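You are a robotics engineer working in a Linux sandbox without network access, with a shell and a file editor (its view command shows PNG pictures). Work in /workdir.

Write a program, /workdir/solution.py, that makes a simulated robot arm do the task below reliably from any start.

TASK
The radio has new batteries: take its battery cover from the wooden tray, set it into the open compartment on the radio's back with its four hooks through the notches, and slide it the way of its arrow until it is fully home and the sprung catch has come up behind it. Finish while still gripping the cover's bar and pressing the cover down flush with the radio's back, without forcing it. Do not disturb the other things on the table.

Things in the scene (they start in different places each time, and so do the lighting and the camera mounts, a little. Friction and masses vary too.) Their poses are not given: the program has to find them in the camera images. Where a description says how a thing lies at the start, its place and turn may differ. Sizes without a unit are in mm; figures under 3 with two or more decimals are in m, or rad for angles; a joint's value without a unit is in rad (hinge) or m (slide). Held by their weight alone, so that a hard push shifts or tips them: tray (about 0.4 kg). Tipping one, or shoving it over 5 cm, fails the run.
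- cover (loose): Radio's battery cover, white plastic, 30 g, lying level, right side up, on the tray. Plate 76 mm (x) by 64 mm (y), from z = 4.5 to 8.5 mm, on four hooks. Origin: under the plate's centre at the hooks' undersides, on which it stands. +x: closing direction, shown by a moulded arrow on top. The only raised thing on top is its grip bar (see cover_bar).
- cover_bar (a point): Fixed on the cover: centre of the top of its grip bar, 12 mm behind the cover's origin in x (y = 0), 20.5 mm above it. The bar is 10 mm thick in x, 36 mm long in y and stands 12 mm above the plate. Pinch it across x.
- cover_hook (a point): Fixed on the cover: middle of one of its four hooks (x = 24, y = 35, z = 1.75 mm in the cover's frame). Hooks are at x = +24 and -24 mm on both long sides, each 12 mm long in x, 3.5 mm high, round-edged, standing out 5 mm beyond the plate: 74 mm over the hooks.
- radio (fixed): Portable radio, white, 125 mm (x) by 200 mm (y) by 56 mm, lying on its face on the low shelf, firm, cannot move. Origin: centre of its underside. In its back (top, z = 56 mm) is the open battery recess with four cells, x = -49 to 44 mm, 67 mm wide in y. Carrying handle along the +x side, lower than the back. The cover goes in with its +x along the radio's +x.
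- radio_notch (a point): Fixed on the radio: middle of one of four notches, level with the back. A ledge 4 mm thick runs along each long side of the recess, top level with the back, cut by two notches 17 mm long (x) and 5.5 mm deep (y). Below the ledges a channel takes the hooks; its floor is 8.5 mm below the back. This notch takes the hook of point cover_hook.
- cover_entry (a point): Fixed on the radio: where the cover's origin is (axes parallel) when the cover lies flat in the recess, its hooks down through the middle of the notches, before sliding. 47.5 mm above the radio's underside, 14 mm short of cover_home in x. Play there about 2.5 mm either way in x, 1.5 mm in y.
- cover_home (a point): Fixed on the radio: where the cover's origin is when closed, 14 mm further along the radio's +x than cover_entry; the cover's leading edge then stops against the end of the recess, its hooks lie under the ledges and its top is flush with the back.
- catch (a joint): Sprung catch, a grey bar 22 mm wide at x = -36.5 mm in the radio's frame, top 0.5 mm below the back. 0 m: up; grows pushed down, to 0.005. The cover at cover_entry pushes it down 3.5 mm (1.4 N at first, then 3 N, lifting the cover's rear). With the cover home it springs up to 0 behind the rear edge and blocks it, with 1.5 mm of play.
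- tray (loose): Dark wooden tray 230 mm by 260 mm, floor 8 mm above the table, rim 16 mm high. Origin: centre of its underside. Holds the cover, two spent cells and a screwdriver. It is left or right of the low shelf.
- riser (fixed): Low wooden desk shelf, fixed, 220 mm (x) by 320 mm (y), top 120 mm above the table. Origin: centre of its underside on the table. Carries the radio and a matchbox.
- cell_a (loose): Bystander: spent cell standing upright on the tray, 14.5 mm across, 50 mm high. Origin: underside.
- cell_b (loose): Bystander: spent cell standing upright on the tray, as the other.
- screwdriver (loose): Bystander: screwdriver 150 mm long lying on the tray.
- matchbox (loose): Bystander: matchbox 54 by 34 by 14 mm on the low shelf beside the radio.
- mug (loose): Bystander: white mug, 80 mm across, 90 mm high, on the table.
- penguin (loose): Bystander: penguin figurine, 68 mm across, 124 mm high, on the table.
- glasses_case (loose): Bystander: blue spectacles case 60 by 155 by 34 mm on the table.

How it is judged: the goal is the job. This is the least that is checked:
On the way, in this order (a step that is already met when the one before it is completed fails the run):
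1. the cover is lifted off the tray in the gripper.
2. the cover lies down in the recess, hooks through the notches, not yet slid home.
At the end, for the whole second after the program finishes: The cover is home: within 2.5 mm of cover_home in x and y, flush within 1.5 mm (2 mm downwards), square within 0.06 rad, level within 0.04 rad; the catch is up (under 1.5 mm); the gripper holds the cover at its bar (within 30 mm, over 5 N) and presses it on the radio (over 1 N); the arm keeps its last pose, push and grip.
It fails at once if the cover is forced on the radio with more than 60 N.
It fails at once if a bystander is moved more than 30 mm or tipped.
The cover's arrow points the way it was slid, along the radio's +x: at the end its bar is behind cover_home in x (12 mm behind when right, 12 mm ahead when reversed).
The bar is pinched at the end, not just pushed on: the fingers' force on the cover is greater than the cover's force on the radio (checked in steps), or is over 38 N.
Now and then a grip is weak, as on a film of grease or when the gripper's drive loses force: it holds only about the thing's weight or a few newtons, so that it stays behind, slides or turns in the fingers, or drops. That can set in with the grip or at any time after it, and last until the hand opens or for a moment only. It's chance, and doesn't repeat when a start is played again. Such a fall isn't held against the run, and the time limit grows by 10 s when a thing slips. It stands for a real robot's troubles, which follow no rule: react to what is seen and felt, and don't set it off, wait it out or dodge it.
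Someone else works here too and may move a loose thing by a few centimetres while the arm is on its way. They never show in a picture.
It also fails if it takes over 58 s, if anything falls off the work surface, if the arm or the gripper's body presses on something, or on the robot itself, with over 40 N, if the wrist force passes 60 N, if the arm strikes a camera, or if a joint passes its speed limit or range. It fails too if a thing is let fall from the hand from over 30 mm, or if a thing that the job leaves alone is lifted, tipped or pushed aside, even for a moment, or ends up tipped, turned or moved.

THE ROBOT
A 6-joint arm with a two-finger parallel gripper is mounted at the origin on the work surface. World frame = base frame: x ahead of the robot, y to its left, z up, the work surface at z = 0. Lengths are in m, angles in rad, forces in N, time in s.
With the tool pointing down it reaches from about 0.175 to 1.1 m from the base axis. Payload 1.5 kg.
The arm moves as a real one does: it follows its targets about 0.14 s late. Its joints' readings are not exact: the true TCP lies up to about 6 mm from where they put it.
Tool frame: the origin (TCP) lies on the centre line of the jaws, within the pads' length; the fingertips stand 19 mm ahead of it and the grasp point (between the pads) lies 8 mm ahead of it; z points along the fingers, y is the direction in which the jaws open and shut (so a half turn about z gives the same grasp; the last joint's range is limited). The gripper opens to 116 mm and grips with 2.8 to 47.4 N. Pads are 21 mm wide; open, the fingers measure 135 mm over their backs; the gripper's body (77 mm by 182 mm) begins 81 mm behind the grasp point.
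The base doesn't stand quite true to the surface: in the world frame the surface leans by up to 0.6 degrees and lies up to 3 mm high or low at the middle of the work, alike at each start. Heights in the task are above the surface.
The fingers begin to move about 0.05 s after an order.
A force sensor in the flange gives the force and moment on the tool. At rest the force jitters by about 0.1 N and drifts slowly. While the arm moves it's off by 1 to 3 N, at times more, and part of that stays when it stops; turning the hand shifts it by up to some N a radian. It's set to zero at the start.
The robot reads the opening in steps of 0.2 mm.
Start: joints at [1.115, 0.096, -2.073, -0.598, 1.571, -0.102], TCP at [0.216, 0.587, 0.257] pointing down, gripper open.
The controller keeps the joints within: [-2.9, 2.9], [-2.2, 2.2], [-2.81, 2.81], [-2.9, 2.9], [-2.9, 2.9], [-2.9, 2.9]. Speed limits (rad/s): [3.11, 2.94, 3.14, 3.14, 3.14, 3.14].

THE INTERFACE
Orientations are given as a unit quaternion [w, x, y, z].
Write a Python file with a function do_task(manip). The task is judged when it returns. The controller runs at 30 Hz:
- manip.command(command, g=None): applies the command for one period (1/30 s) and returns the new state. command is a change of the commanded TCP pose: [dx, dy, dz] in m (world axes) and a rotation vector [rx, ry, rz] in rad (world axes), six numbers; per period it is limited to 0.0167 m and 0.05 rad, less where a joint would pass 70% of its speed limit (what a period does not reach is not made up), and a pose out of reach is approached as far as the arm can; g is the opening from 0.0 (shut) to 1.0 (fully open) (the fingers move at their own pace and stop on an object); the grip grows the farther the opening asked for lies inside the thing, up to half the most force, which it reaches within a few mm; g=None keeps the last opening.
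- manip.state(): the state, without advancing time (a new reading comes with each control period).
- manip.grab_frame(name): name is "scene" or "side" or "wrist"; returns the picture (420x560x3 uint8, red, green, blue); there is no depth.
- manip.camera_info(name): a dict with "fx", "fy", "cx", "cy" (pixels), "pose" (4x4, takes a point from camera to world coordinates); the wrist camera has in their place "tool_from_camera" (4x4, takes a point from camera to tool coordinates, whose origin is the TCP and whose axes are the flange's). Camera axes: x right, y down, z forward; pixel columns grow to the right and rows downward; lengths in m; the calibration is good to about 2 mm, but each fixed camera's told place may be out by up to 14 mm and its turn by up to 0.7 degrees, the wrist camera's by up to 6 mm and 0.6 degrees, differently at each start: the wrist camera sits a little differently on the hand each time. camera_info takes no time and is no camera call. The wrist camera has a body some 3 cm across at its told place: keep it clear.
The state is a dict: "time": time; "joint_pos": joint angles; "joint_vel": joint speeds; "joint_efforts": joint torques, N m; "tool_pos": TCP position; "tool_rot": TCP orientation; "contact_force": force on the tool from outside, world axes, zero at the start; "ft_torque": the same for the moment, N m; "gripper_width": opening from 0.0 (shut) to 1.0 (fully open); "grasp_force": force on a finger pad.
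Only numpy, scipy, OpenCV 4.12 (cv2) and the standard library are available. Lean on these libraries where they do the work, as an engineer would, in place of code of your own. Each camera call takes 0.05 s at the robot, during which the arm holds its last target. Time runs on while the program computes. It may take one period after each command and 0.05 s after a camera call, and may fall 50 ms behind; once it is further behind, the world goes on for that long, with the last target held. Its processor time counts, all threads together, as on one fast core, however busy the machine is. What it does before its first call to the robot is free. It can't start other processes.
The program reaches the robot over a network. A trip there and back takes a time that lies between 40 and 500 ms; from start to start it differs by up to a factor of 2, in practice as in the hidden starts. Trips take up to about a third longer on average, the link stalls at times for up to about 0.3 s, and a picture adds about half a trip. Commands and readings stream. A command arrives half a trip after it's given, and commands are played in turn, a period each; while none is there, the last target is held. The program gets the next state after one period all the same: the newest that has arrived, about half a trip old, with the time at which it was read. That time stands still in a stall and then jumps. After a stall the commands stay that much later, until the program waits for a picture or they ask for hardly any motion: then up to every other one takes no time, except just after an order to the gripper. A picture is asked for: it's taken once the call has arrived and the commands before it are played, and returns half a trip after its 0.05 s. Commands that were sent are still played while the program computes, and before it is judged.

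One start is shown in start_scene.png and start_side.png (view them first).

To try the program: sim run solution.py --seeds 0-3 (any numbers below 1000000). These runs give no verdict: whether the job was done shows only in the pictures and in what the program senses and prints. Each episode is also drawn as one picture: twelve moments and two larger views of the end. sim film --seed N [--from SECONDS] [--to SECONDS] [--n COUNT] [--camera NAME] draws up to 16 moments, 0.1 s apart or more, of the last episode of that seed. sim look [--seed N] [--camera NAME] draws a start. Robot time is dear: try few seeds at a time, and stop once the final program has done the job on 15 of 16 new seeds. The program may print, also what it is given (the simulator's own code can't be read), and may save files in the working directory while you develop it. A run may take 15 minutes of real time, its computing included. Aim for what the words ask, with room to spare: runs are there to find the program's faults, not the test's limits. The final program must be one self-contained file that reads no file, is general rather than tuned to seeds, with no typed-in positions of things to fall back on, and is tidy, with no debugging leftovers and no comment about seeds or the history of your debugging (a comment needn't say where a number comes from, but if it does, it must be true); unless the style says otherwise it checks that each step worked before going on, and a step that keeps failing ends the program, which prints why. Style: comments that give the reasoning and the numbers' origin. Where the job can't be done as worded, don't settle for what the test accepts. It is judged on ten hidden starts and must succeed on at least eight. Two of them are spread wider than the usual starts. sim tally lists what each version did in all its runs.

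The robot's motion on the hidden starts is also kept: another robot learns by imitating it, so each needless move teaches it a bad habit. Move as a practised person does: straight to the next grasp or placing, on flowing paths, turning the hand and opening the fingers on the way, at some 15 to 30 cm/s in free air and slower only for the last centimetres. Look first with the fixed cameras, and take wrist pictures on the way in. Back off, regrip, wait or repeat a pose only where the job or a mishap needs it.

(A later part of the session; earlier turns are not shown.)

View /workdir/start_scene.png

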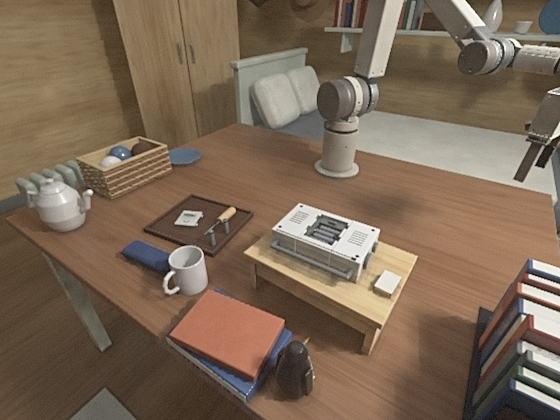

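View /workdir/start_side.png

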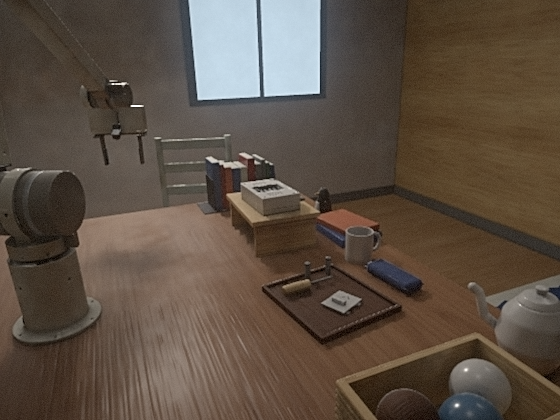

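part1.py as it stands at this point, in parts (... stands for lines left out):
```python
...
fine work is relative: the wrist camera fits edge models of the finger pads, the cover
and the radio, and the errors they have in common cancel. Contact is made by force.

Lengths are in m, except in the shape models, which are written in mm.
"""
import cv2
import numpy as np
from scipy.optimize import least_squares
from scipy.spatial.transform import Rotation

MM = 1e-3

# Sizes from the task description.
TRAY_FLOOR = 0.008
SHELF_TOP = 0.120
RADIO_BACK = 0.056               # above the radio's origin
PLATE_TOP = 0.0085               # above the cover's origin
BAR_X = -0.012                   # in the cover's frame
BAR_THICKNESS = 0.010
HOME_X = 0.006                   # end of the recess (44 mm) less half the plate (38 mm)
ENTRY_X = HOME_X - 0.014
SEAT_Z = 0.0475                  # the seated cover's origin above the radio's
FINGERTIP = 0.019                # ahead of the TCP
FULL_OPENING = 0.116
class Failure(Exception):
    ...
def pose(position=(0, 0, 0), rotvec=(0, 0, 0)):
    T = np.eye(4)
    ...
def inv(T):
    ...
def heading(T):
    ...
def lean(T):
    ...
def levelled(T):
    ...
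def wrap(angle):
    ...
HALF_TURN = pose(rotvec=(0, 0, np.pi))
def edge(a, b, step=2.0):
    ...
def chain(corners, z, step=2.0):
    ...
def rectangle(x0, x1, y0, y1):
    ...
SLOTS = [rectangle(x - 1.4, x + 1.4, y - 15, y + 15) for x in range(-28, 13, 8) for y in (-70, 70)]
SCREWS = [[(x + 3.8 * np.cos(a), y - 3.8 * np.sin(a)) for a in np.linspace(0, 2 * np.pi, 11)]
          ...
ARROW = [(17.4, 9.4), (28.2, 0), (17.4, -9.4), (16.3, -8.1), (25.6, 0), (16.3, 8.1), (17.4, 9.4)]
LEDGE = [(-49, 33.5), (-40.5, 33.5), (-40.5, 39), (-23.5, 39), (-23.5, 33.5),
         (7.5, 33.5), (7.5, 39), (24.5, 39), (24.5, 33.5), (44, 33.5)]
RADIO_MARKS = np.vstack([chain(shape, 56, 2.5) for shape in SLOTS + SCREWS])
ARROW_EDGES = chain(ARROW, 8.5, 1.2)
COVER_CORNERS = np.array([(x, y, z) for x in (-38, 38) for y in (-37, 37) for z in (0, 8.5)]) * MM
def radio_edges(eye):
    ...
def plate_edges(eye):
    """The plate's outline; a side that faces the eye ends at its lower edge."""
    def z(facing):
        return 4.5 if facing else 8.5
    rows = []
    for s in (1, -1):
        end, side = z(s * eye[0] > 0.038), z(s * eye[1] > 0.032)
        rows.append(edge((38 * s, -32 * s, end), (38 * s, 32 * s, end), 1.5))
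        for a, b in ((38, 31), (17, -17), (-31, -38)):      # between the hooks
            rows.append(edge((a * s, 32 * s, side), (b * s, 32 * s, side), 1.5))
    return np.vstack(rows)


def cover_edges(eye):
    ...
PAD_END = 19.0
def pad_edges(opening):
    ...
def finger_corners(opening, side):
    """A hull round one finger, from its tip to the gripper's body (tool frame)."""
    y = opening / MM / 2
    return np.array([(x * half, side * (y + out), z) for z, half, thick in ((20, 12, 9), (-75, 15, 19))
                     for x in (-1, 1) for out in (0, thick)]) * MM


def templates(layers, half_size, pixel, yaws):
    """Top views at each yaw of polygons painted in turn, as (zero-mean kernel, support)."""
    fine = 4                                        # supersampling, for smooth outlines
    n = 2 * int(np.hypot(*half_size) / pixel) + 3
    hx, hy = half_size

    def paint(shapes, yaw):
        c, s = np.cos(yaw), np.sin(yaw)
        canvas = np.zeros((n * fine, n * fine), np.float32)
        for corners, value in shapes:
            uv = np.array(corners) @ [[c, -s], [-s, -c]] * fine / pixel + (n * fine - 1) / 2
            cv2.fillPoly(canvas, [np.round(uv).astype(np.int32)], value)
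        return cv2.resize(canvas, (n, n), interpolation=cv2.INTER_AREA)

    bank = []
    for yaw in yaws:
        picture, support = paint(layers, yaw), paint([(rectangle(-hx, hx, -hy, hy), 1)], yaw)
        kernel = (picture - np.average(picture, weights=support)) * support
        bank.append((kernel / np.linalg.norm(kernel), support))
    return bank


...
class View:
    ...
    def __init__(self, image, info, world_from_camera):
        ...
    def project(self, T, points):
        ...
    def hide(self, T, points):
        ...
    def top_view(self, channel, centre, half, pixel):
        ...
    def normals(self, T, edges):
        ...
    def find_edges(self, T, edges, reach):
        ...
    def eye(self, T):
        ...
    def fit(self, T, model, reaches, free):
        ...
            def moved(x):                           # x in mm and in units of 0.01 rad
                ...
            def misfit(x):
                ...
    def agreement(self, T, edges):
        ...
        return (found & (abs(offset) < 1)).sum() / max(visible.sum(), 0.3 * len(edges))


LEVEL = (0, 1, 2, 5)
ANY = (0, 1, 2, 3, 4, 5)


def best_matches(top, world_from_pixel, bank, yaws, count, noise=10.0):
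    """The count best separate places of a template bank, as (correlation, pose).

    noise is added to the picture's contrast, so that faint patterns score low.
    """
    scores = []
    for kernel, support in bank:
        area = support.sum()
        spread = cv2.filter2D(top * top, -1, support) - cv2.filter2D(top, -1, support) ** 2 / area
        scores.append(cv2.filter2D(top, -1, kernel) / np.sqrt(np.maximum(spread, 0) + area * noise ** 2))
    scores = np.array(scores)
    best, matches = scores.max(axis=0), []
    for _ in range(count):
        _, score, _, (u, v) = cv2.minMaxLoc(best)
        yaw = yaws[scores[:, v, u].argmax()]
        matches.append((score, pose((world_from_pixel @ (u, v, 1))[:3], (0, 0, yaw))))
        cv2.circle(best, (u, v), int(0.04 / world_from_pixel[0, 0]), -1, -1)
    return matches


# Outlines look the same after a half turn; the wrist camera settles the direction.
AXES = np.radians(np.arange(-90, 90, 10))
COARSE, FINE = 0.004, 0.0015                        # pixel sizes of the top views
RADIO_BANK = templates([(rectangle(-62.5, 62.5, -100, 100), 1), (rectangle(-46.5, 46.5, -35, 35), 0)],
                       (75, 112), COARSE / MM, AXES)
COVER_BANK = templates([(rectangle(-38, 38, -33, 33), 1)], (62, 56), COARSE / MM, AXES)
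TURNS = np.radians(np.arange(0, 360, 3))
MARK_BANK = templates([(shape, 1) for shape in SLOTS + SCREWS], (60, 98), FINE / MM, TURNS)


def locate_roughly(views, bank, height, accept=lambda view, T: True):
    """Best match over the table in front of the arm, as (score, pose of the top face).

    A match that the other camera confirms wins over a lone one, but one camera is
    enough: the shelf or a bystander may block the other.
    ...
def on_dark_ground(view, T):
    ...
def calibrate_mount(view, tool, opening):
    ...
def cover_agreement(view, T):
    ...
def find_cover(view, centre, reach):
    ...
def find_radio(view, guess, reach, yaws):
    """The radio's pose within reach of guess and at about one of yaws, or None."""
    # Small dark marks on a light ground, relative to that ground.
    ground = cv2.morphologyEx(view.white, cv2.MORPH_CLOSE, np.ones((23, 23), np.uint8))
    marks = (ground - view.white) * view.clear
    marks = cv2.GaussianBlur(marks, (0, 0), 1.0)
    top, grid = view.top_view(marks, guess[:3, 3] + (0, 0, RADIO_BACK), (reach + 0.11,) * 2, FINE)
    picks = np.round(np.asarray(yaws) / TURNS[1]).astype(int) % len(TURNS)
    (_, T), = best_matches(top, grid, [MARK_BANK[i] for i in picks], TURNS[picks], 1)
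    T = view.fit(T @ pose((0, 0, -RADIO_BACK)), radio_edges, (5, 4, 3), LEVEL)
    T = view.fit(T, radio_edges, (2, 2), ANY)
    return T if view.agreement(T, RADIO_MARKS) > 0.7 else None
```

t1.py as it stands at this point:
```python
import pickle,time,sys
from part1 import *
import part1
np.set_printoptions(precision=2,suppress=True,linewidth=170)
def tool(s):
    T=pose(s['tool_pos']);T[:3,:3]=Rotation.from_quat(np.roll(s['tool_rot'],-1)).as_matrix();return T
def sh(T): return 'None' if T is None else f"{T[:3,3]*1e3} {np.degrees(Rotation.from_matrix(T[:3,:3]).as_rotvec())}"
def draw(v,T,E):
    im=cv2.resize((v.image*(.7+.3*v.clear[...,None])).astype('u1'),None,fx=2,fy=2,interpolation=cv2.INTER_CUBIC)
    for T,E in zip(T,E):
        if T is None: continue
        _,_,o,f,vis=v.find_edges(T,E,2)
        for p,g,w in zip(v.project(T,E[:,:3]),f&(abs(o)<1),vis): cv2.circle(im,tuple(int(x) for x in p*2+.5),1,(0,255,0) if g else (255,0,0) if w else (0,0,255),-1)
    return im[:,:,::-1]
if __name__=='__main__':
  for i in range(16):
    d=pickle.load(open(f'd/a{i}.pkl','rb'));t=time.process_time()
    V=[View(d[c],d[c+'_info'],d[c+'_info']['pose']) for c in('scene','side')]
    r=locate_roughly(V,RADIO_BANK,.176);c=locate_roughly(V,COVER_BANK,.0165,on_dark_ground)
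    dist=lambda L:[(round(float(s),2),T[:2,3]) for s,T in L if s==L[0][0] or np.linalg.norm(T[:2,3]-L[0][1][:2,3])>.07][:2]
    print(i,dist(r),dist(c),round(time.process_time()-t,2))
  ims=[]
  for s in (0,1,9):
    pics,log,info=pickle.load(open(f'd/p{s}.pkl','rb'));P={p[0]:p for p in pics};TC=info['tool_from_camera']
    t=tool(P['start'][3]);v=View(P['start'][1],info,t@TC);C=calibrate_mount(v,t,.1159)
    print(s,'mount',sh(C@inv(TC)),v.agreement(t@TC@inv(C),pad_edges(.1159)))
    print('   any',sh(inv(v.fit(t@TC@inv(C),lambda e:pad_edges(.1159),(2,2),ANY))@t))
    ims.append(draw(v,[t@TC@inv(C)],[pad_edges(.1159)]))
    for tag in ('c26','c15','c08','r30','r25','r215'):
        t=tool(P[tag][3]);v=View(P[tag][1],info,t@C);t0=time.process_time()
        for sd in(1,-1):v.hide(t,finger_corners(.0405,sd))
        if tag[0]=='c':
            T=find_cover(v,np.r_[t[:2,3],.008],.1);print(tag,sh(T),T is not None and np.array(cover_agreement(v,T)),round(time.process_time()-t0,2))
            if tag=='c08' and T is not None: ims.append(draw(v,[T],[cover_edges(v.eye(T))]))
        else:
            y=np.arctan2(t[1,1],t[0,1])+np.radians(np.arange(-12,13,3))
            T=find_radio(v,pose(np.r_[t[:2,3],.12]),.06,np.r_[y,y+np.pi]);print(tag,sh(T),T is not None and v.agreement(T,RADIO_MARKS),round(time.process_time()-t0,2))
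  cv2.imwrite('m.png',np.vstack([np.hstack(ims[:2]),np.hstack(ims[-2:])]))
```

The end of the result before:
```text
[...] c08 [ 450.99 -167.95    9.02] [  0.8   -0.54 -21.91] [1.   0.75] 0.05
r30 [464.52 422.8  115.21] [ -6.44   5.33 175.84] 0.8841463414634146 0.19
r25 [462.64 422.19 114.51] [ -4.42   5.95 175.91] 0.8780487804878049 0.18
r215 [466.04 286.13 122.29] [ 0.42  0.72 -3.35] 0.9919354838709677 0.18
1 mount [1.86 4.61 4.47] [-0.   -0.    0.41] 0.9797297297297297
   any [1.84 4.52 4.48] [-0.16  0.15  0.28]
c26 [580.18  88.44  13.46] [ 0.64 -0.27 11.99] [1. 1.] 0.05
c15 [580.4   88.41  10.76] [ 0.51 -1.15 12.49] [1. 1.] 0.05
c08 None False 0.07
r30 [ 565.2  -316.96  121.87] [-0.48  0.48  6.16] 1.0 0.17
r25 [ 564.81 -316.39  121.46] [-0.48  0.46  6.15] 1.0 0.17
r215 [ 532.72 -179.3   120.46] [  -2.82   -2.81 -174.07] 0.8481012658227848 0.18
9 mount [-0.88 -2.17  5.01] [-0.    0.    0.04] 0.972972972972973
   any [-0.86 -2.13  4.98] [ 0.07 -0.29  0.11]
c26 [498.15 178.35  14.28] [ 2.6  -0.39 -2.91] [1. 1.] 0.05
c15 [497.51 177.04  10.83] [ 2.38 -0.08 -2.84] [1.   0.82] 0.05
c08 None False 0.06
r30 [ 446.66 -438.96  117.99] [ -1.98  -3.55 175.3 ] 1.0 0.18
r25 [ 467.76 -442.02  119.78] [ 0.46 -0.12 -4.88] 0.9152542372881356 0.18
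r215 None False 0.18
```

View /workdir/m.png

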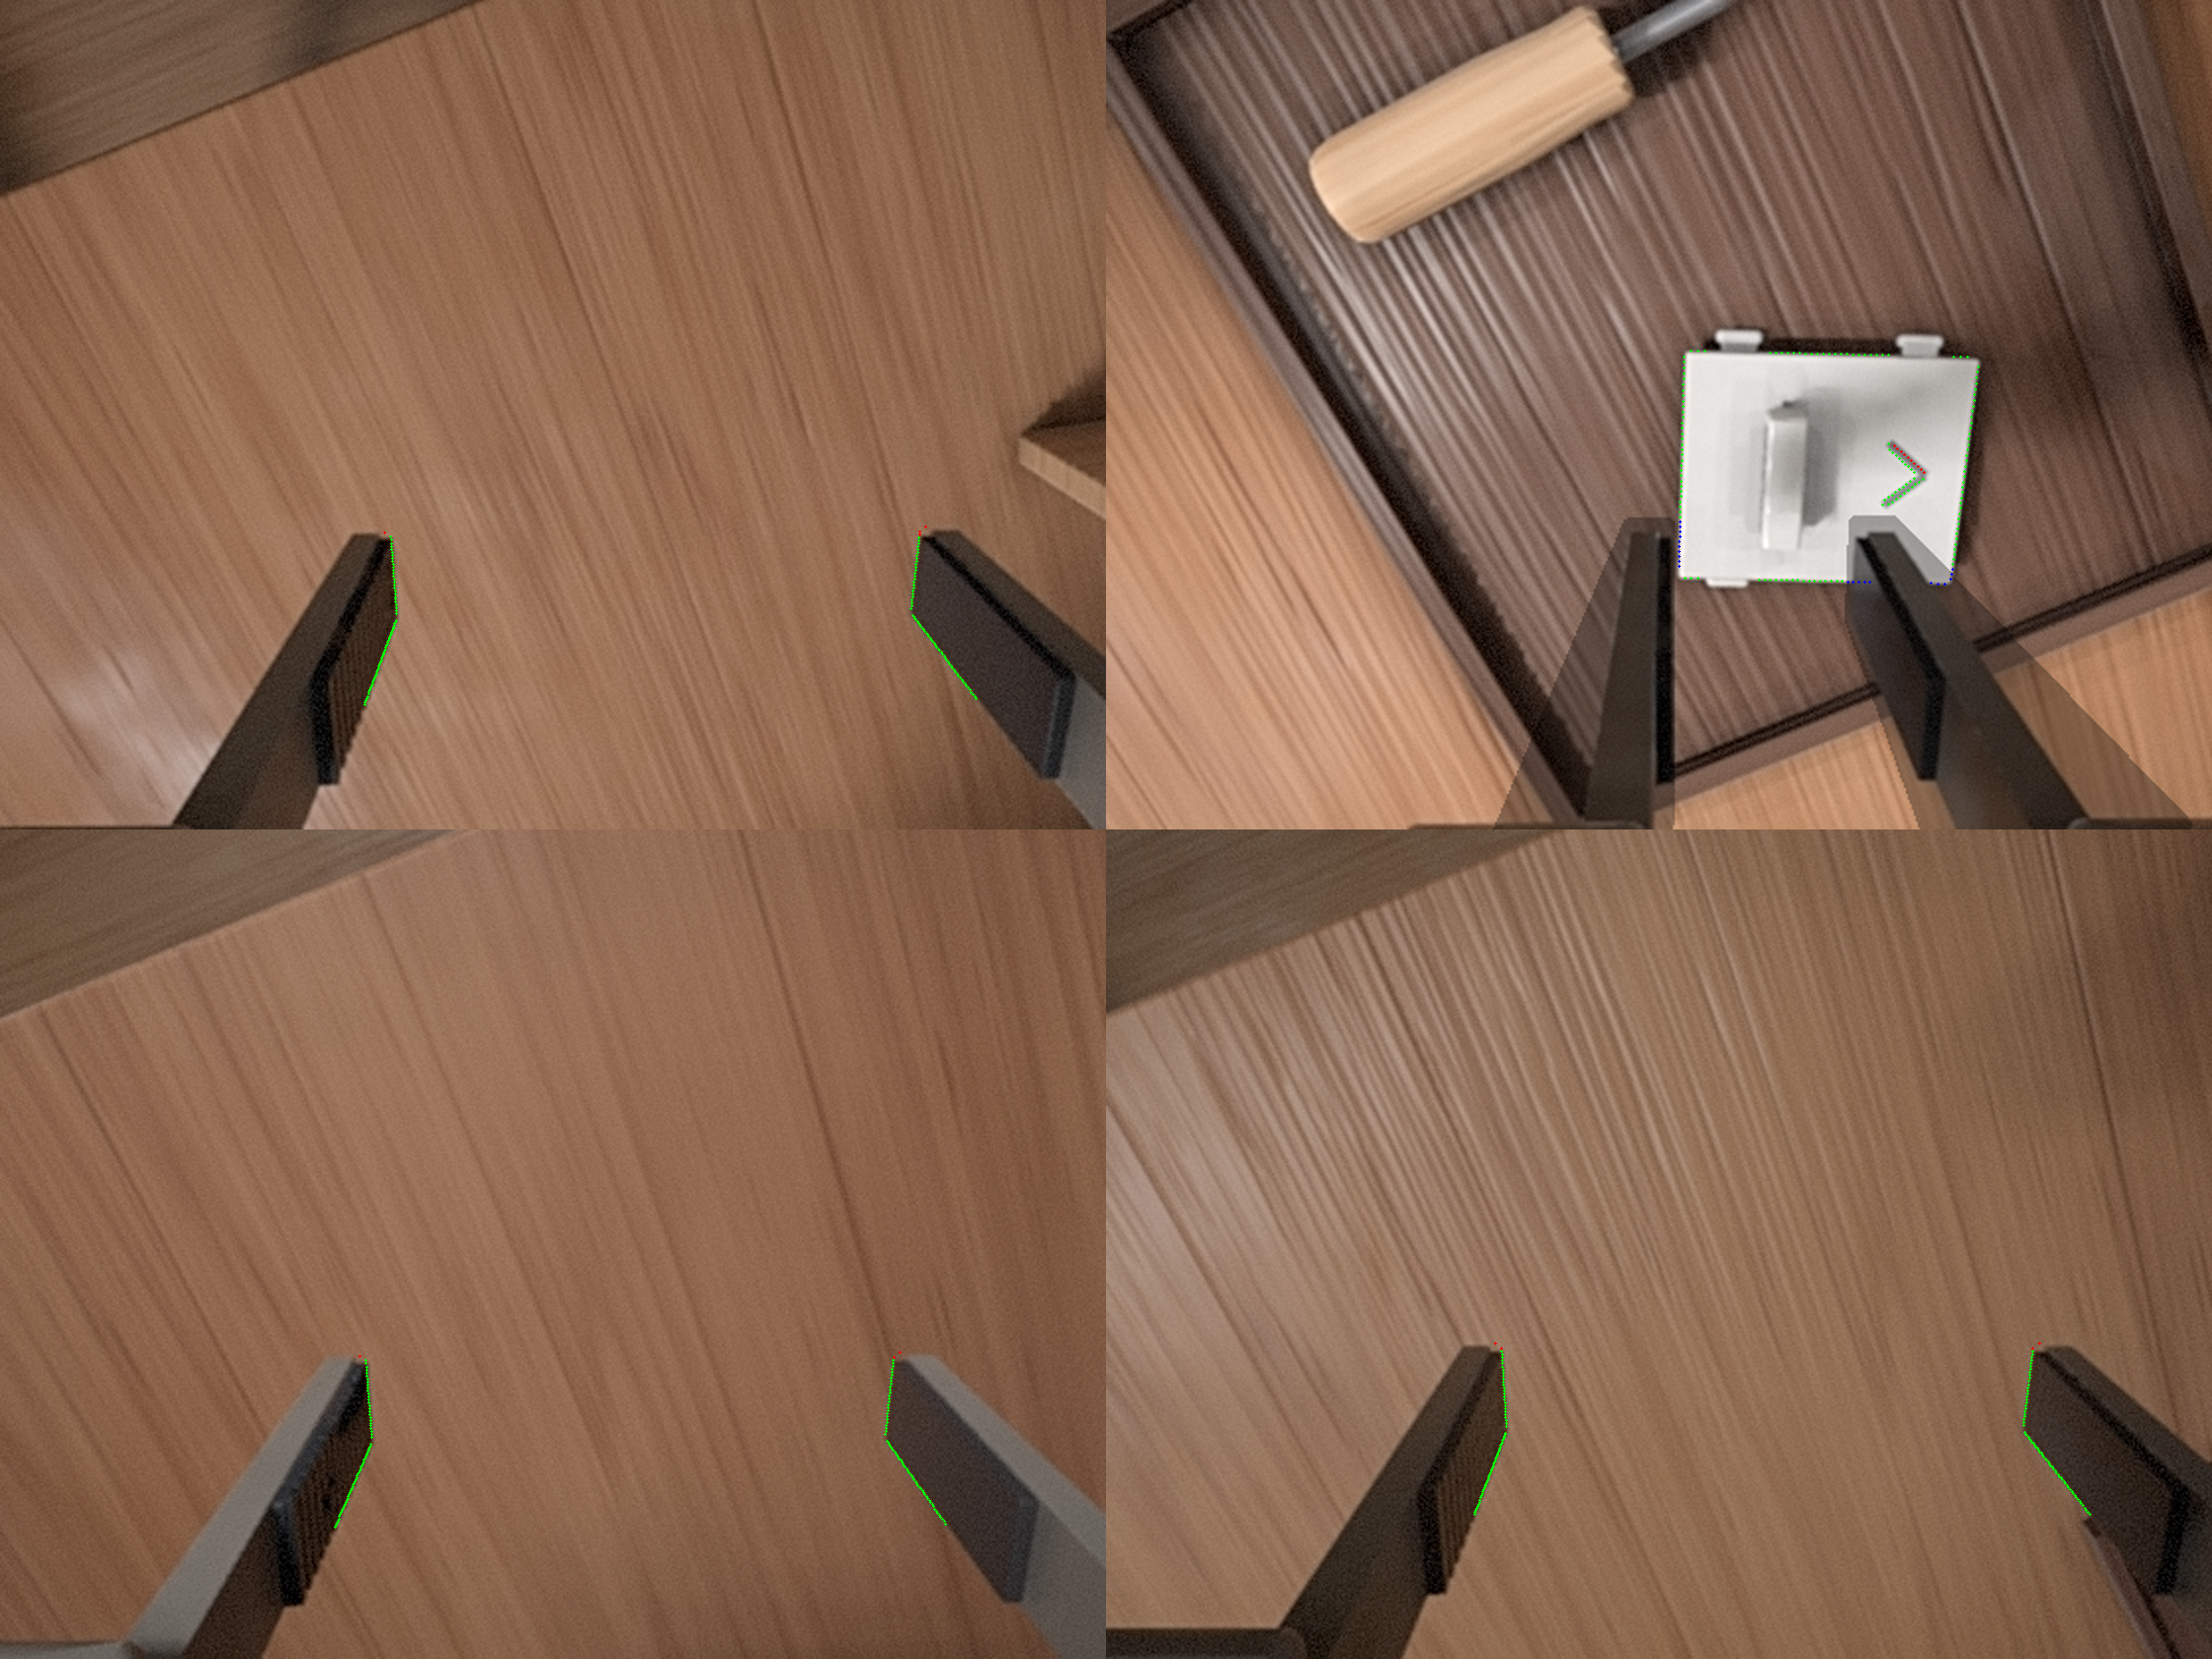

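```bash
cd /workdir; python3 - <<'E'
s=open('part1.py').read()
s=s.replace("def best_matches(top, world_from_pixel, bank, yaws, count, noise=10.0):","def best_matches(top, world_from_pixel, bank, yaws, count, margin=0.0, noise=10.0):")
s=s.replace("""    for _ in range(count):
        _, score""","""    rim = int(margin / world_from_pixel[0, 0])
    cv2.rectangle(best, (0, 0), best.shape[::-1], -1, 2 * rim)
    for _ in range(count):
        _, score""")
s=s.replace("TURNS[picks], 1)","TURNS[picks], 1, 0.11)")
open('part1.py','w').write(s)
E
cat > ba2.py <<'E'
from t1 import *
obs=[];x0=[]
for si,s in enumerate((0,1,9)):
    pics,log,info=pickle.load(open(f'd/p{s}.pkl','rb'));P={p[0]:p for p in pics};TC=info['tool_from_camera']
    t=tool(P['start'][3]);v=View(P['start'][1],info,t@TC);C=calibrate_mount(v,t,.1159)
    def add(v,T,E,kind,t):
        tg,n,o,f,_=v.find_edges(T,E,2); obs.append((si,kind,t,E[f,:3],tg[f],n[f]))
    add(v,t@TC@inv(C),pad_edges(.1159)[(pad_edges(.1159)[:,4]==0)],'p',t)
    W={}
    for tag in ('c26','c15','c08','r30','r25','r215'):
        t=tool(P[tag][3]);v=View(P[tag][1],info,t@C)
        for sd in(1,-1):v.hide(t,finger_corners(.0405,sd))
        if tag[0]=='c':
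            T=find_cover(v,np.r_[t[:2,3],.008],.1) if tag=='c26' else v.fit(W['c'],cover_edges,(6,3,2),ANY); W['c']=T; add(v,T,plate_edges(v.eye(T)),'c',t)
        else:
            y=np.arctan2(t[1,1],t[0,1])+np.radians(np.arange(-12,13,3))
            T=find_radio(v,pose(np.r_[t[:2,3],.12]),.07,y); W['r']=T; add(v,T,RADIO_MARKS,'r',t)
        print(s,tag,sh(T))
    x0.append((C,W))
K0=v.K
def res(x,free,split=False):
    g=np.zeros(8); g[free]=x[54:]; out=[]
    for si,k,t,E,tg,n in obs:
        a=x[si*18:si*18+18].reshape(3,6); d=lambda q:pose(q[:3]*1e-3,q[3:]*1e-2)
        C=x0[si][0]@d(a[0]); T=t if k=='p' else x0[si][1][k]@d(a[1 if k=='r' else 2])
        M=inv(t@C)@T; EE=E.copy()
        if k=='p': EE[:,1]+=np.sign(EE[:,1])*g[6]*1e-3
        q=EE@M[:3,:3].T+M[:3,3]; q=q[:,:2]/q[:,2:]; r2=(q**2).sum(1,keepdims=True)
        u=q*(1+g[3]*.1*r2)*K0[0,0]*(1+g[0]*.01)*[1,1+g[7]*.01]+K0[:2,2]+g[1:3]
        out.append(((u-tg)*n).sum(1)+(g[4] if k=='c' else 0))
    if split: return out
    return np.concatenate(out+[x[:54]*.01])
for free in ([],[0],[3],[0,3],[0,3,4],[0,3,4,6],[0,1,2,3,4,6],[4,6]):
    r=least_squares(res,np.zeros(54+len(free)),args=(free,),loss='soft_l1',f_scale=.3,max_nfev=25)
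    print(dict(zip([['f%','cx','cy','k1*10','bias','','padin','asp'][i] for i in free],r.x[54:].round(2).tolist())),round(r.cost,1))
    for si in range(3):
        a=r.x[si*18:si*18+18].reshape(3,6); d=lambda q:pose(q[:3]*1e-3,q[3:]*1e-2)
        print('    mount',sh(x0[si][0]@d(a[0])@inv(TC)),'| z radio, cover',[round((x0[si][1][k]@d(a[i]))[2,3]*1e3,1) for k,i in(('r',1),('c',2))])
E
python3 ba2.py 2>&1 | sed 's/np.float64//g'
```

```text
0 c26 [ 449.31 -167.01   15.27] [  1.3    0.11 -22.2 ]
0 c15 [ 450.04 -167.16   11.38] [  1.24   0.23 -22.13]
0 c08 [ 450.99 -167.94    9.03] [  0.82  -0.52 -21.9 ]
Traceback (most recent call last):
  File "/workdir/ba2.py", line 17, in <module>
    T=find_radio(v,pose(np.r_[t[:2,3],.12]),.07,y); W['r']=T; add(v,T,RADIO_MARKS,'r',t)
                                                              ~~~^^^^^^^^^^^^^^^^^^^^^^^
  File "/workdir/ba2.py", line 7, in add
    tg,n,o,f,_=v.find_edges(T,E,2); obs.append((si,kind,t,E[f,:3],tg[f],n[f]))
               ~~~~~~~~~~~~^^^^^^^
  File "/workdir/part1.py", line 209, in find_edges
    pixels, normals = self.normals(T, edges)
                      ~~~~~~~~~~~~^^^^^^^^^^
  File "/workdir/part1.py", line 202, in normals
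    pixels = self.project(T, edges[:, :3])
  File "/workdir/part1.py", line 181, in project
    P = self.K @ (inv(self.camera) @ T)[:3]
                  ~~~~~~~~~~~~~~~~~^~~
ValueError: matmul: Input operand 1 does not have enough dimensions (has 0, gufunc core with signature (n?,k),(k,m?)->(n?,m?) requires 1)
```

```bash
cd /workdir; cat > dbg.py <<'E'
from t1 import *
ims=[]
for s in (0,1,9):
    pics,log,info=pickle.load(open(f'd/p{s}.pkl','rb'));P={p[0]:p for p in pics};TC=info['tool_from_camera']
    t=tool(P['r25'][3]);view=View(P['r25'][1],info,t@TC)
    for sd in(1,-1):view.hide(t,finger_corners(.0405,sd))
    ground = cv2.morphologyEx(view.white, cv2.MORPH_CLOSE, np.ones((23, 23), np.uint8))
    marks = (ground - view.white) * view.clear
    top, grid = view.top_view(marks, np.r_[t[:2,3],.176], (.17,) * 2, FINE); ims.append(top*2)
    y=np.arctan2(t[1,1],t[0,1])+np.radians(np.arange(-12,13,3));picks = np.round(np.asarray(y) / TURNS[1]).astype(int) % len(TURNS)
    for sc,T in best_matches(top, grid, [MARK_BANK[i] for i in picks], TURNS[picks], 2,.11): print(sc,sh(T))
k=MARK_BANK[0][0];ims.append(cv2.resize(k/k.max()*255,top.shape))
cv2.imwrite('m.png',cv2.resize(np.hstack(ims),None,fx=2,fy=2))
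E
python3 dbg.py
```

View /workdir/m.png

```text
0.23643475770950317 [468.67 283.07 176.  ] [ 0.  0. -3.]
0.22430451214313507 [432.67 214.07 176.  ] [ 0.  0. -6.]
0.3202114999294281 [ 563.04 -320.9   176.  ] [0. 0. 6.]
0.20471356809139252 [ 486.54 -211.4   176.  ] [0. 0. 0.]
0.23090551793575287 [ 475.36 -304.25  176.  ] [ 0.  0. -6.]
0.12513288855552673 [ 467.86 -235.25  176.  ] [  0.   0. -18.]
[ WARN:0@0.666] global loadsave.cpp:1063 imwrite_ Unsupported depth image for selected encoder is fallbacked to CV_8U.
```

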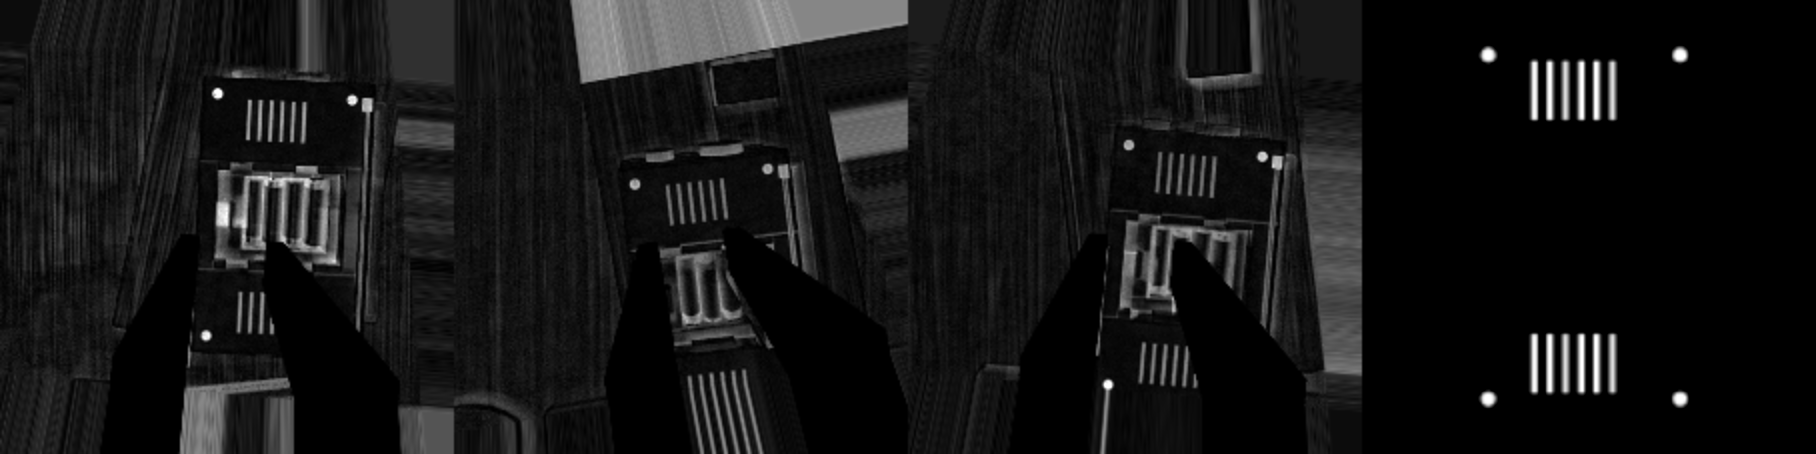

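```bash
cd /workdir; python3 - <<'E'
s=open('part1.py').read()
s=s.replace('''def templates(layers, half_size, pixel, yaws):
    """Top views at each yaw of polygons painted in turn, as (zero-mean kernel, support)."""''','''def templates(layers, region, pixel, yaws):
    """Top views at each yaw of polygons painted in turn, as (zero-mean kernel, support).

    Only what lies in the polygons of region takes part in the match.
    """''')
s=s.replace('''    n = 2 * int(np.hypot(*half_size) / pixel) + 3
    hx, hy = half_size
''','''    n = 2 * int(np.linalg.norm(np.vstack(region), axis=1).max() / pixel) + 3
''')
s=s.replace("paint([(rectangle(-hx, hx, -hy, hy), 1)], yaw)","paint([(shape, 1) for shape in region], yaw)")
s=s.replace("(75, 112), COARSE","[rectangle(-75, 75, -112, 112)], COARSE").replace("(62, 56), COARSE","[rectangle(-62, 62, -56, 56)], COARSE")
s=s.replace("SLOTS + SCREWS], (60, 98), FINE","SLOTS + SCREWS],\n                      [rectangle(-60, 53, 46, 97), rectangle(-60, 53, -97, -46)], FINE")
s=s.replace('''    marks = cv2.GaussianBlur(marks, (0, 0), 1.0)
''','''    marks = cv2.rectangle(cv2.GaussianBlur(marks, (0, 0), 1.0), (0, 0), marks.shape[::-1], 0, 4)
''')
open('part1.py','w').write(s)
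E
python3 ba2.py 2>&1 | sed 's/np.float64//g'
```

```text
0 c26 [ 449.31 -167.01   15.27] [  1.3    0.11 -22.2 ]
0 c15 [ 450.04 -167.16   11.38] [  1.24   0.23 -22.13]
0 c08 [ 450.99 -167.94    9.03] [  0.82  -0.52 -21.9 ]
0 r30 [465.82 286.28 123.29] [ 0.63  0.99 -3.28]
0 r25 [465.25 285.95 122.  ] [ 0.5   1.07 -3.34]
0 r215 [466.04 286.13 122.29] [ 0.42  0.72 -3.35]
1 c26 [580.18  88.44  13.46] [ 0.64 -0.27 11.99]
1 c15 [580.45  88.38  10.68] [ 0.47 -1.24 12.52]
1 c08 [579.14  91.78  15.2 ] [ 2.65  0.06 12.04]
1 r30 [ 565.2  -316.96  121.86] [-0.48  0.48  6.16]
1 r25 [ 564.81 -316.39  121.46] [-0.48  0.46  6.15]
1 r215 [ 565.07 -315.82  121.16] [-0.12  0.42  6.25]
9 c26 [498.15 178.35  14.28] [ 2.6  -0.39 -2.91]
9 c15 [497.51 177.04  10.84] [ 2.36 -0.11 -2.84]
9 c08 [497.54 176.06   9.29] [ 2.25 -0.36 -3.04]
9 r30 [ 472.62 -302.69  121.72] [ 0.15  0.2  -4.93]
9 r25 [ 471.4  -301.9   120.72] [ 0.18  0.21 -4.94]
9 r215 [ 471.98 -302.37  121.5 ] [ 0.2   0.25 -4.91]
{} 285.7
    mount [ 2.75 -1.04  5.12] [-0.08  0.29  0.61] | z radio, cover [(122.3), (10.8)]
    mount [1.91 4.69 4.41] [0.13 0.61 0.53] | z radio, cover [(121.2), (11.6)]
    mount [-0.75 -1.91  4.84] [ 0.47 -0.13  0.45] | z radio, cover [(121.4), (10.4)]
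{'f%': 1.59} 275.5
    mount [ 3.5  -1.13  2.21] [-0.24  0.38  0.48] | z radio, cover [(122.0), (9.8)]
    mount [2.68 4.64 1.45] [0.04 0.48 0.45] | z radio, cover [(120.4), (9.6)]
    mount [ 0.03 -1.97  1.94] [ 0.33 -0.16  0.33] | z radio, cover [(120.9), (9.3)]
{'k1*10': -0.22} 281.6
    mount [ 2.5  -1.12  5.74] [-0.08  0.28  0.57] | z radio, cover [(122.8), (10.7)]
    mount [1.69 4.63 4.97] [0.13 0.59 0.49] | z radio, cover [(121.2), (11.5)]
    mount [-1.   -1.99  5.45] [ 0.47 -0.13  0.41] | z radio, cover [(121.7), (10.4)]
{'f%': 1.43, 'k1*10': -0.14} 274.2
    mount [ 3.27 -1.17  2.89] [-0.22  0.37  0.47] | z radio, cover [(122.4), (9.8)]
    mount [2.46 4.61 2.1 ] [0.04 0.48 0.44] | z radio, cover [(120.5), (9.7)]
    mount [-0.21 -2.01  2.62] [ 0.34 -0.15  0.32] | z radio, cover [(121.2), (9.5)]
{'f%': 1.14, 'k1*10': -0.13, 'bias': 0.11} 273.9
    mount [ 3.14 -1.16  3.39] [-0.21  0.34  0.48] | z radio, cover [(122.4), (9.6)]
    mount [2.33 4.62 2.61] [0.06 0.45 0.45] | z radio, cover [(120.7), (9.4)]
    mount [-0.34 -2.    3.11] [ 0.36 -0.19  0.33] | z radio, cover [(121.3), (9.2)]
{'f%': 0.9, 'k1*10': -0.14, 'bias': 0.18, 'padin': 23.89} 272.5
    mount [ 43.1   -9.07 -69.39] [-0.21  0.33  0.5 ] | z radio, cover [(195.8), (82.7)]
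    mount [ 41.8   -0.62 -70.59] [0.06 0.44 0.45] | z radio, cover [(194.6), (83.0)]
    mount [ 38.84  -9.65 -69.5 ] [ 0.37 -0.21  0.32] | z radio, cover [(194.6), (82.2)]
{'f%': 0.67, 'cx': -3.9, 'cy': 1.97, 'k1*10': -0.2, 'bias': 0.17, 'padin': 23.35} 272.0
    mount [ 41.33 -10.25 -67.35] [0.28 0.06 0.73] | z radio, cover [(193.6), (80.6)]
    mount [ 39.98  -1.85 -68.45] [0.54 0.18 0.68] | z radio, cover [(192.7), (81.4)]
    mount [ 37.09 -10.86 -67.54] [ 0.86 -0.48  0.54] | z radio, cover [(192.6), (80.3)]
{'bias': 0.41, 'padin': 33.51} 275.6
    mount [ 58.9  -12.01 -96.83] [-0.16  0.26  0.56] | z radio, cover [(224.3), (111.1)]
    mount [ 57.29  -2.49 -98.16] [0.11 0.41 0.51] | z radio, cover [(224.0), (111.8)]
    mount [ 54.3  -12.47 -96.9 ] [ 0.43 -0.27  0.39] | z radio, cover [(223.4), (110.5)]
```

```bash
cd /workdir; python3 - <<'E'
s=open('part1.py').read()
s=s.replace('''a side that faces the eye ends at its lower edge."""
    def z(facing):
        return 4.5 if facing else 8.5''','''a side that faces the eye ends at its lower edge."""
    def z(facing):
        return 5.2 if facing else 7.8               # the edges are slightly rounded''')
s=s.replace("((20, 12, 9), (-75, 15, 19))","((20, 12, 8), (-75, 14, 14))")
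open('part1.py','w').write(s)
E
cat > part2.py <<'E'


# ---------------------------------------------------------------- the arm

PERIOD = 1 / 30
DOWN = np.array([[0, 1, 0], [1, 0, 0], [0, 0, -1.0]])
WRIST_RANGE = 2.8


def to_pose(c):
    T = pose(c[:3], (c[4], c[5], 0)) @ pose(rotvec=(0, 0, c[3]))
    T[:3, :3] = T[:3, :3] @ DOWN
    return T


def wrist_angle(position, yaw):
    base = np.arctan2(position[1], position[0]) - np.arcsin(0.064 / np.hypot(*position[:2]))
    return base - np.pi / 2 - yaw


def to_coords(T):
    tilt = Rotation.align_vectors([T[:3, 2]], [(0, 0, -1)])[0]
    yaw = heading(tilt.inv().as_matrix() @ T[:3, :3] @ DOWN)
    wrist = wrist_angle(T[:3, 3], yaw)
    return np.r_[T[:3, 3], yaw + wrist - wrap(wrist), tilt.as_rotvec()[:2]]


class Arm:
    def __init__(self, manip):
        self.manip = manip
        self.state = manip.state()
        self.target = to_coords(self.tool)
        self.trail = [self.target] * 6
        self.sag = np.zeros(6)
        self.zero = np.zeros(3)
        self.info = manip.camera_info("wrist")
        self.mount = self.info["tool_from_camera"]

    @property
    def tool(self):
        T = pose(self.state["tool_pos"])
        T[:3, :3] = Rotation.from_quat(np.roll(self.state["tool_rot"], -1)).as_matrix()
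        return T

    @property
    def opening(self):
        return self.state["gripper_width"] * FULL_OPENING

    @property
    def force(self):
        return self.state["contact_force"] - self.zero

    def step(self, target, opening=None):
        turn = Rotation.from_matrix(to_pose(target)[:3, :3] @ to_pose(self.target)[:3, :3].T)
        self.state = self.manip.command(np.r_[target[:3] - self.target[:3], turn.as_rotvec()],
                                        None if opening is None else opening / FULL_OPENING)
        self.target = np.array(target)
        self.trail = self.trail[1:] + [self.target]

    def hold(self, seconds, opening=None):
        for _ in range(round(seconds / PERIOD)):
            self.step(self.target, opening)

    def move(self, goal, speed, via=(), opening=None, ramp=0.4):
        start, end = self.target, to_coords(goal) + self.sag
        control = np.array([start[:3], *via, end[:3]])
        u = np.linspace(0, 1, 100)
        curve = BPoly(control[:, None], [0, 1])(u)
        arc = np.r_[0, np.cumsum(np.linalg.norm(np.diff(curve, axis=0), axis=1))]
        cruise = max(arc[-1] / speed, 1.5 * np.linalg.norm(end[3:] - start[3:]) / 1.2, PERIOD)
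        rate = np.convolve(np.ones(int(np.ceil(cruise / PERIOD))), np.hanning(round(ramp / PERIOD) + 2)[1:-1])
        for share in np.cumsum(rate) / rate.sum():
            position = [np.interp(share * arc[-1], arc, axis) for axis in curve.T]
            eased = share * share * (3 - 2 * share)
            self.step(np.r_[position, start[3:] + eased * (end[3:] - start[3:])], opening)

    def look(self, settle):
        if settle:
            self.hold(0.2)
        image = self.manip.grab_frame("wrist")
        self.state = self.manip.state()
        if settle:
            tool = self.tool
            self.sag = self.target - to_coords(tool)
            self.zero = self.state["contact_force"]
        else:
            tool = to_pose(self.trail[0] - self.sag)
        view = View(image, self.info, tool @ self.mount)
        for side in (1, -1):
            view.hide(tool, finger_corners(self.opening, side))
        return view, tool


def do_task(manip):
    arm = Arm(manip)
    views = [View(manip.grab_frame(c), manip.camera_info(c), manip.camera_info(c)["pose"]) for c in ("scene", "side")]
    v = View(manip.grab_frame("wrist"), arm.info, arm.tool @ arm.mount)
    arm.mount = calibrate_mount(v, arm.tool, arm.opening)
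    radio = locate_roughly(views, RADIO_BANK, SHELF_TOP + RADIO_BACK)[0][1] @ pose((0, 0, -RADIO_BACK))
    cover = locate_roughly(views, COVER_BANK, TRAY_FLOOR + PLATE_TOP, on_dark_ground)[0][1] @ pose((0, 0, -PLATE_TOP))
    G = pose((BAR_X, 0, PLATE_TOP + FINGERTIP + 0.001)); G[:3, :3] = DOWN
    up = lambda T, h: pose((0, 0, h)) @ T
    goal = up(cover @ G, 0.13)
    a, b = arm.target[:3], goal[:3, 3]
    arm.move(goal, 0.28, [np.r_[(2 * a[:2] + b[:2]) / 3, 0.27], np.r_[b[:2], 0.27]], 0.032)
    view, tool = arm.look(False)
    cover = find_cover(view, cover[:3, 3], 0.1); print('c1', sh(cover))
    arm.move(up(levelled(cover) @ G, 0.025), 0.2)
    view, tool = arm.look(True)
    cover = view.fit(view.fit(cover, cover_edges, (10, 5), LEVEL), cover_edges, (2, 2), ANY); print('c2', sh(cover), cover_agreement(view, cover))
    arm.move(up(levelled(cover) @ G, 0.002), 0.08)
    arm.hold(0.3)
    print('touch from', arm.state['time'], (levelled(cover) @ G)[2, 3])
    z0 = arm.target[2]
    for _ in range(90):
        arm.step(arm.target - [0, 0, 0.0001, 0, 0, 0])
        if arm.force[2] > 4: break
    arm.hold(0.4); print(arm.force, arm.tool[2, 3], arm.target[2])
    z = arm.tool; z[2, 3] += 0.001
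    arm.move(z, 0.02)
    arm.hold(1.0, 0.0)
    view, tool = arm.look(True)
    cover = view.fit(view.fit(cover, cover_edges, (6, 3), LEVEL), cover_edges, (2, 2), ANY); print('c3', sh(cover), cover_agreement(view, cover))
    held = inv(tool) @ levelled(cover); print('held', sh(held @ G), arm.state)
    E = pose((ENTRY_X, 0, SEAT_Z))
    goal = up(radio @ E @ inv(held), 0.06)
    a, b = arm.target[:3], goal[:3, 3]
    arm.move(goal, 0.28, [np.r_[a[:2], 0.29], np.r_[(a[:2] + 3 * b[:2]) / 4, 0.30]])
    view, tool = arm.look(False); view.hide(tool @ held, COVER_CORNERS)
    radio = find_radio(view, radio, 0.06, heading(radio) + np.radians(np.arange(-12, 13, 3))); print('r1', sh(radio))
    arm.move(up(levelled(radio) @ E @ inv(held), 0.02), 0.15)
    view, tool = arm.look(True)
    c = view.fit(tool @ held, cover_edges, (3, 2), ANY); print('held', sh(inv(tool) @ c @ G), cover_agreement(view, c))
    view.hide(tool @ held, COVER_CORNERS)
    radio = find_radio(view, radio, 0.015, heading(radio) + np.radians(np.arange(-3, 4, 3))); print('r2', sh(radio))
    seat = levelled(radio @ E) @ inv(held)
    arm.move(up(seat, 0.011), 0.05)
    print('seat from', arm.state['time'], seat[:3, 3])
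    for _ in range(150):
        arm.step(arm.target - [0, 0, 0.00015, 0, 0, 0])
        if arm.force[2] > 7: break
    arm.hold(0.4); print(arm.force, arm.tool[:3, 3], arm.target[:3])
    manip.grab_frame("wrist")
    d = radio[:3, 0]
    for _ in range(120):
        arm.step(arm.target + np.r_[d * 0.00025, 0, 0, 0])
        if -arm.force @ d > 12: break
    arm.hold(0.4); print(arm.force, arm.tool[:3, 3], arm.target[:3])
    view, tool = arm.look(True)
    view.hide(tool @ held, COVER_CORNERS)
    radio = view.fit(radio, radio_edges, (3, 2), ANY)
    print('end', sh(inv(radio) @ tool @ held))
E
sed -i 's/^from scipy.optimize/from scipy.interpolate import BPoly\nfrom scipy.optimize/' part1.py
cat > tail.py <<'E'


import pickle
np.set_printoptions(precision=3,suppress=True,linewidth=170)
def sh(T): return 'None' if T is None else f"{(T[:3,3]*1e3).round(2)} {np.degrees(Rotation.from_matrix(T[:3,:3]).as_rotvec()).round(2)}"
_do=do_task
class Rec:
    def __init__(s,m): s.m=m; s.log=[]; s.pics=[]; s.p=m.state()['tool_pos'].copy()
    def state(s): return s.m.state()
    def camera_info(s,n): return s.m.camera_info(n)
    def command(s,c,g=None):
        r=s.m.command(c,g); s.p=s.p+c[:3]; s.log.append((s.p,np.array(c),g,r)); return r
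    def grab_frame(s,n):
        im=s.m.grab_frame(n); s.pics.append((n,im,s.m.state(),len(s.log))); return im
def do_task(m):
    r=Rec(m)
    try: _do(r)
    finally:
        n=int(abs(m.camera_info('scene')['pose'][0,3])*1e9)%1000000
        pickle.dump((r.pics,r.log,{c:m.camera_info(c) for c in('scene','side','wrist')}),open(f'/workdir/d/r_{n}.pkl','wb')); print('ID',n)
E
cat part1.py part2.py tail.py > dev.py; sim run dev.py --seeds 0-1
```

```text
seed 0: stopped at 20.76 s: the force at the wrist passed 60 N (20.76 s, 0.82 s of it while the program computed)
  peaks (forces smoothed over 0.04 s; joint_speed as a share of its limit): {'wrist_N': 60.02, 'joint_speed': 0.31}
  printed:
    c1 [ 455.4  -171.05   14.87] [  0.52   0.03 -22.03]
    c2 [ 451.51 -166.66   10.49] [  0.87   0.74 -22.19] (np.float64(1.0), np.float64(0.5416666666666666))
    touch from 7.1167 0.03898993854334707
    [-2.033  1.534  9.304] 0.03719778196542435 0.0356822896043251
    c3 [ 448.65 -166.23    9.25] [  0.69  -0.02 -22.39] (np.float64(1.0), np.float64(0.41025641025641024))
    held [-2.32 -0.11 -0.56] [-0.02  0.05  0.33] {'time': 10.3667, 'joint_pos': array([-0.486,  0.335, -2.523, -1.287,  1.57 , -1.672]), 'joint_vel': array([-0.   , -0.   ,  0.001, -0.001, -0.001,  0.001]), 'joint_efforts': array([  9.552, -12.461,  -1.894,  -2.206,  -0.078,   0.495]), 'tool_pos': array([ 0.439, -0.16 ,  0.037]), 'tool_rot': array([ 0.   ,  0.829,  0.559, -0.   ]), 'contact_force': array([ 1.254, -0.315,  8.184]), 'ft_torque': array([-0.133, -0.355,  0.01 ]), 'grasp_force': 29.64288763560944, 'gripper_width': 0.08401137734873299}
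    r1 [473.79 286.71 129.87] [ 0.32  0.32 -3.53]
    held [-1.74  0.14  0.37] [ 0.8  -1.04  0.61] (np.float64(0.8290598290598291), np.float64(0.48717948717948717))
    r2 [466.11 286.37 122.31] [ 0.43  0.62 -3.35]
    seat from 14.9333 [0.447 0.289 0.198]
    [-2.349 -2.197 13.191] [0.449 0.29  0.198] [0.447 0.289 0.196]
seed 1: ran (21.81 s, 0.92 s of it while the program computed)
  peaks (forces smoothed over 0.04 s; joint_speed as a share of its limit): {'wrist_N': 48.28, 'joint_speed': 0.28}
  printed:
    c1 [585.38  87.62  12.13] [-0.32 -0.23 12.19]
    c2 [579.87  88.85   9.39] [-0.48 -0.32 12.09] (np.float64(1.0), np.float64(0.8695652173913043))
    touch from 6.5083 0.03789059907314056
    [-2.809 -0.13   9.648] 0.03758814447824866 0.03587567056709837
    c3 [579.71  88.35   9.32] [-0.39 -0.06 11.83] (np.float64(1.0), np.float64(0.725))
    held [-1.4   0.05 -0.19] [0.1  0.03 0.35] {'time': 9.525, 'joint_pos': array([ 0.041,  0.45 , -2.283, -1.164,  1.571, -1.742]), 'joint_vel': array([ 0.   ,  0.001,  0.   , -0.   ,  0.001, -0.001]), 'joint_efforts': array([  9.99 , -21.134,   0.878,  -2.559,  -0.419,   0.502]), 'tool_pos': array([0.568, 0.087, 0.038]), 'tool_rot': array([0.001, 0.628, 0.778, 0.001]), 'contact_force': array([1.164, 0.79 , 6.689]), 'ft_torque': array([-0.145, -0.053, -0.091]), 'grasp_force': 25.887073605185833, 'gripper_width': 0.08401137734873299}
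    r1 [ 568.96 -322.43  124.87] [-0.75 -0.19  6.03]
    held [-1.15  0.34 -0.34] [ 0.81 -0.07  0.36] (np.float64(0.7863247863247863), np.float64(0.675))
    r2 [ 565.05 -316.21  121.05] [-0.39  0.38  6.15]
    seat from 13.9667 [ 0.545 -0.317  0.197]
    [-3.03   2.859 11.507] [ 0.546 -0.317  0.197] [ 0.545 -0.317  0.195]
    [-26.97    7.015  39.302] [ 0.56  -0.316  0.197] [ 0.561 -0.315  0.195]
    end [ 6.63 -1.25 47.72] [-0.03 -0.55 -0.1 ]
    ID 613174
seed 0 drawn, picture: /workdir/pics/film_21_0.png
seed 1 drawn, picture: /workdir/pics/film_21_1.png
2 run
```

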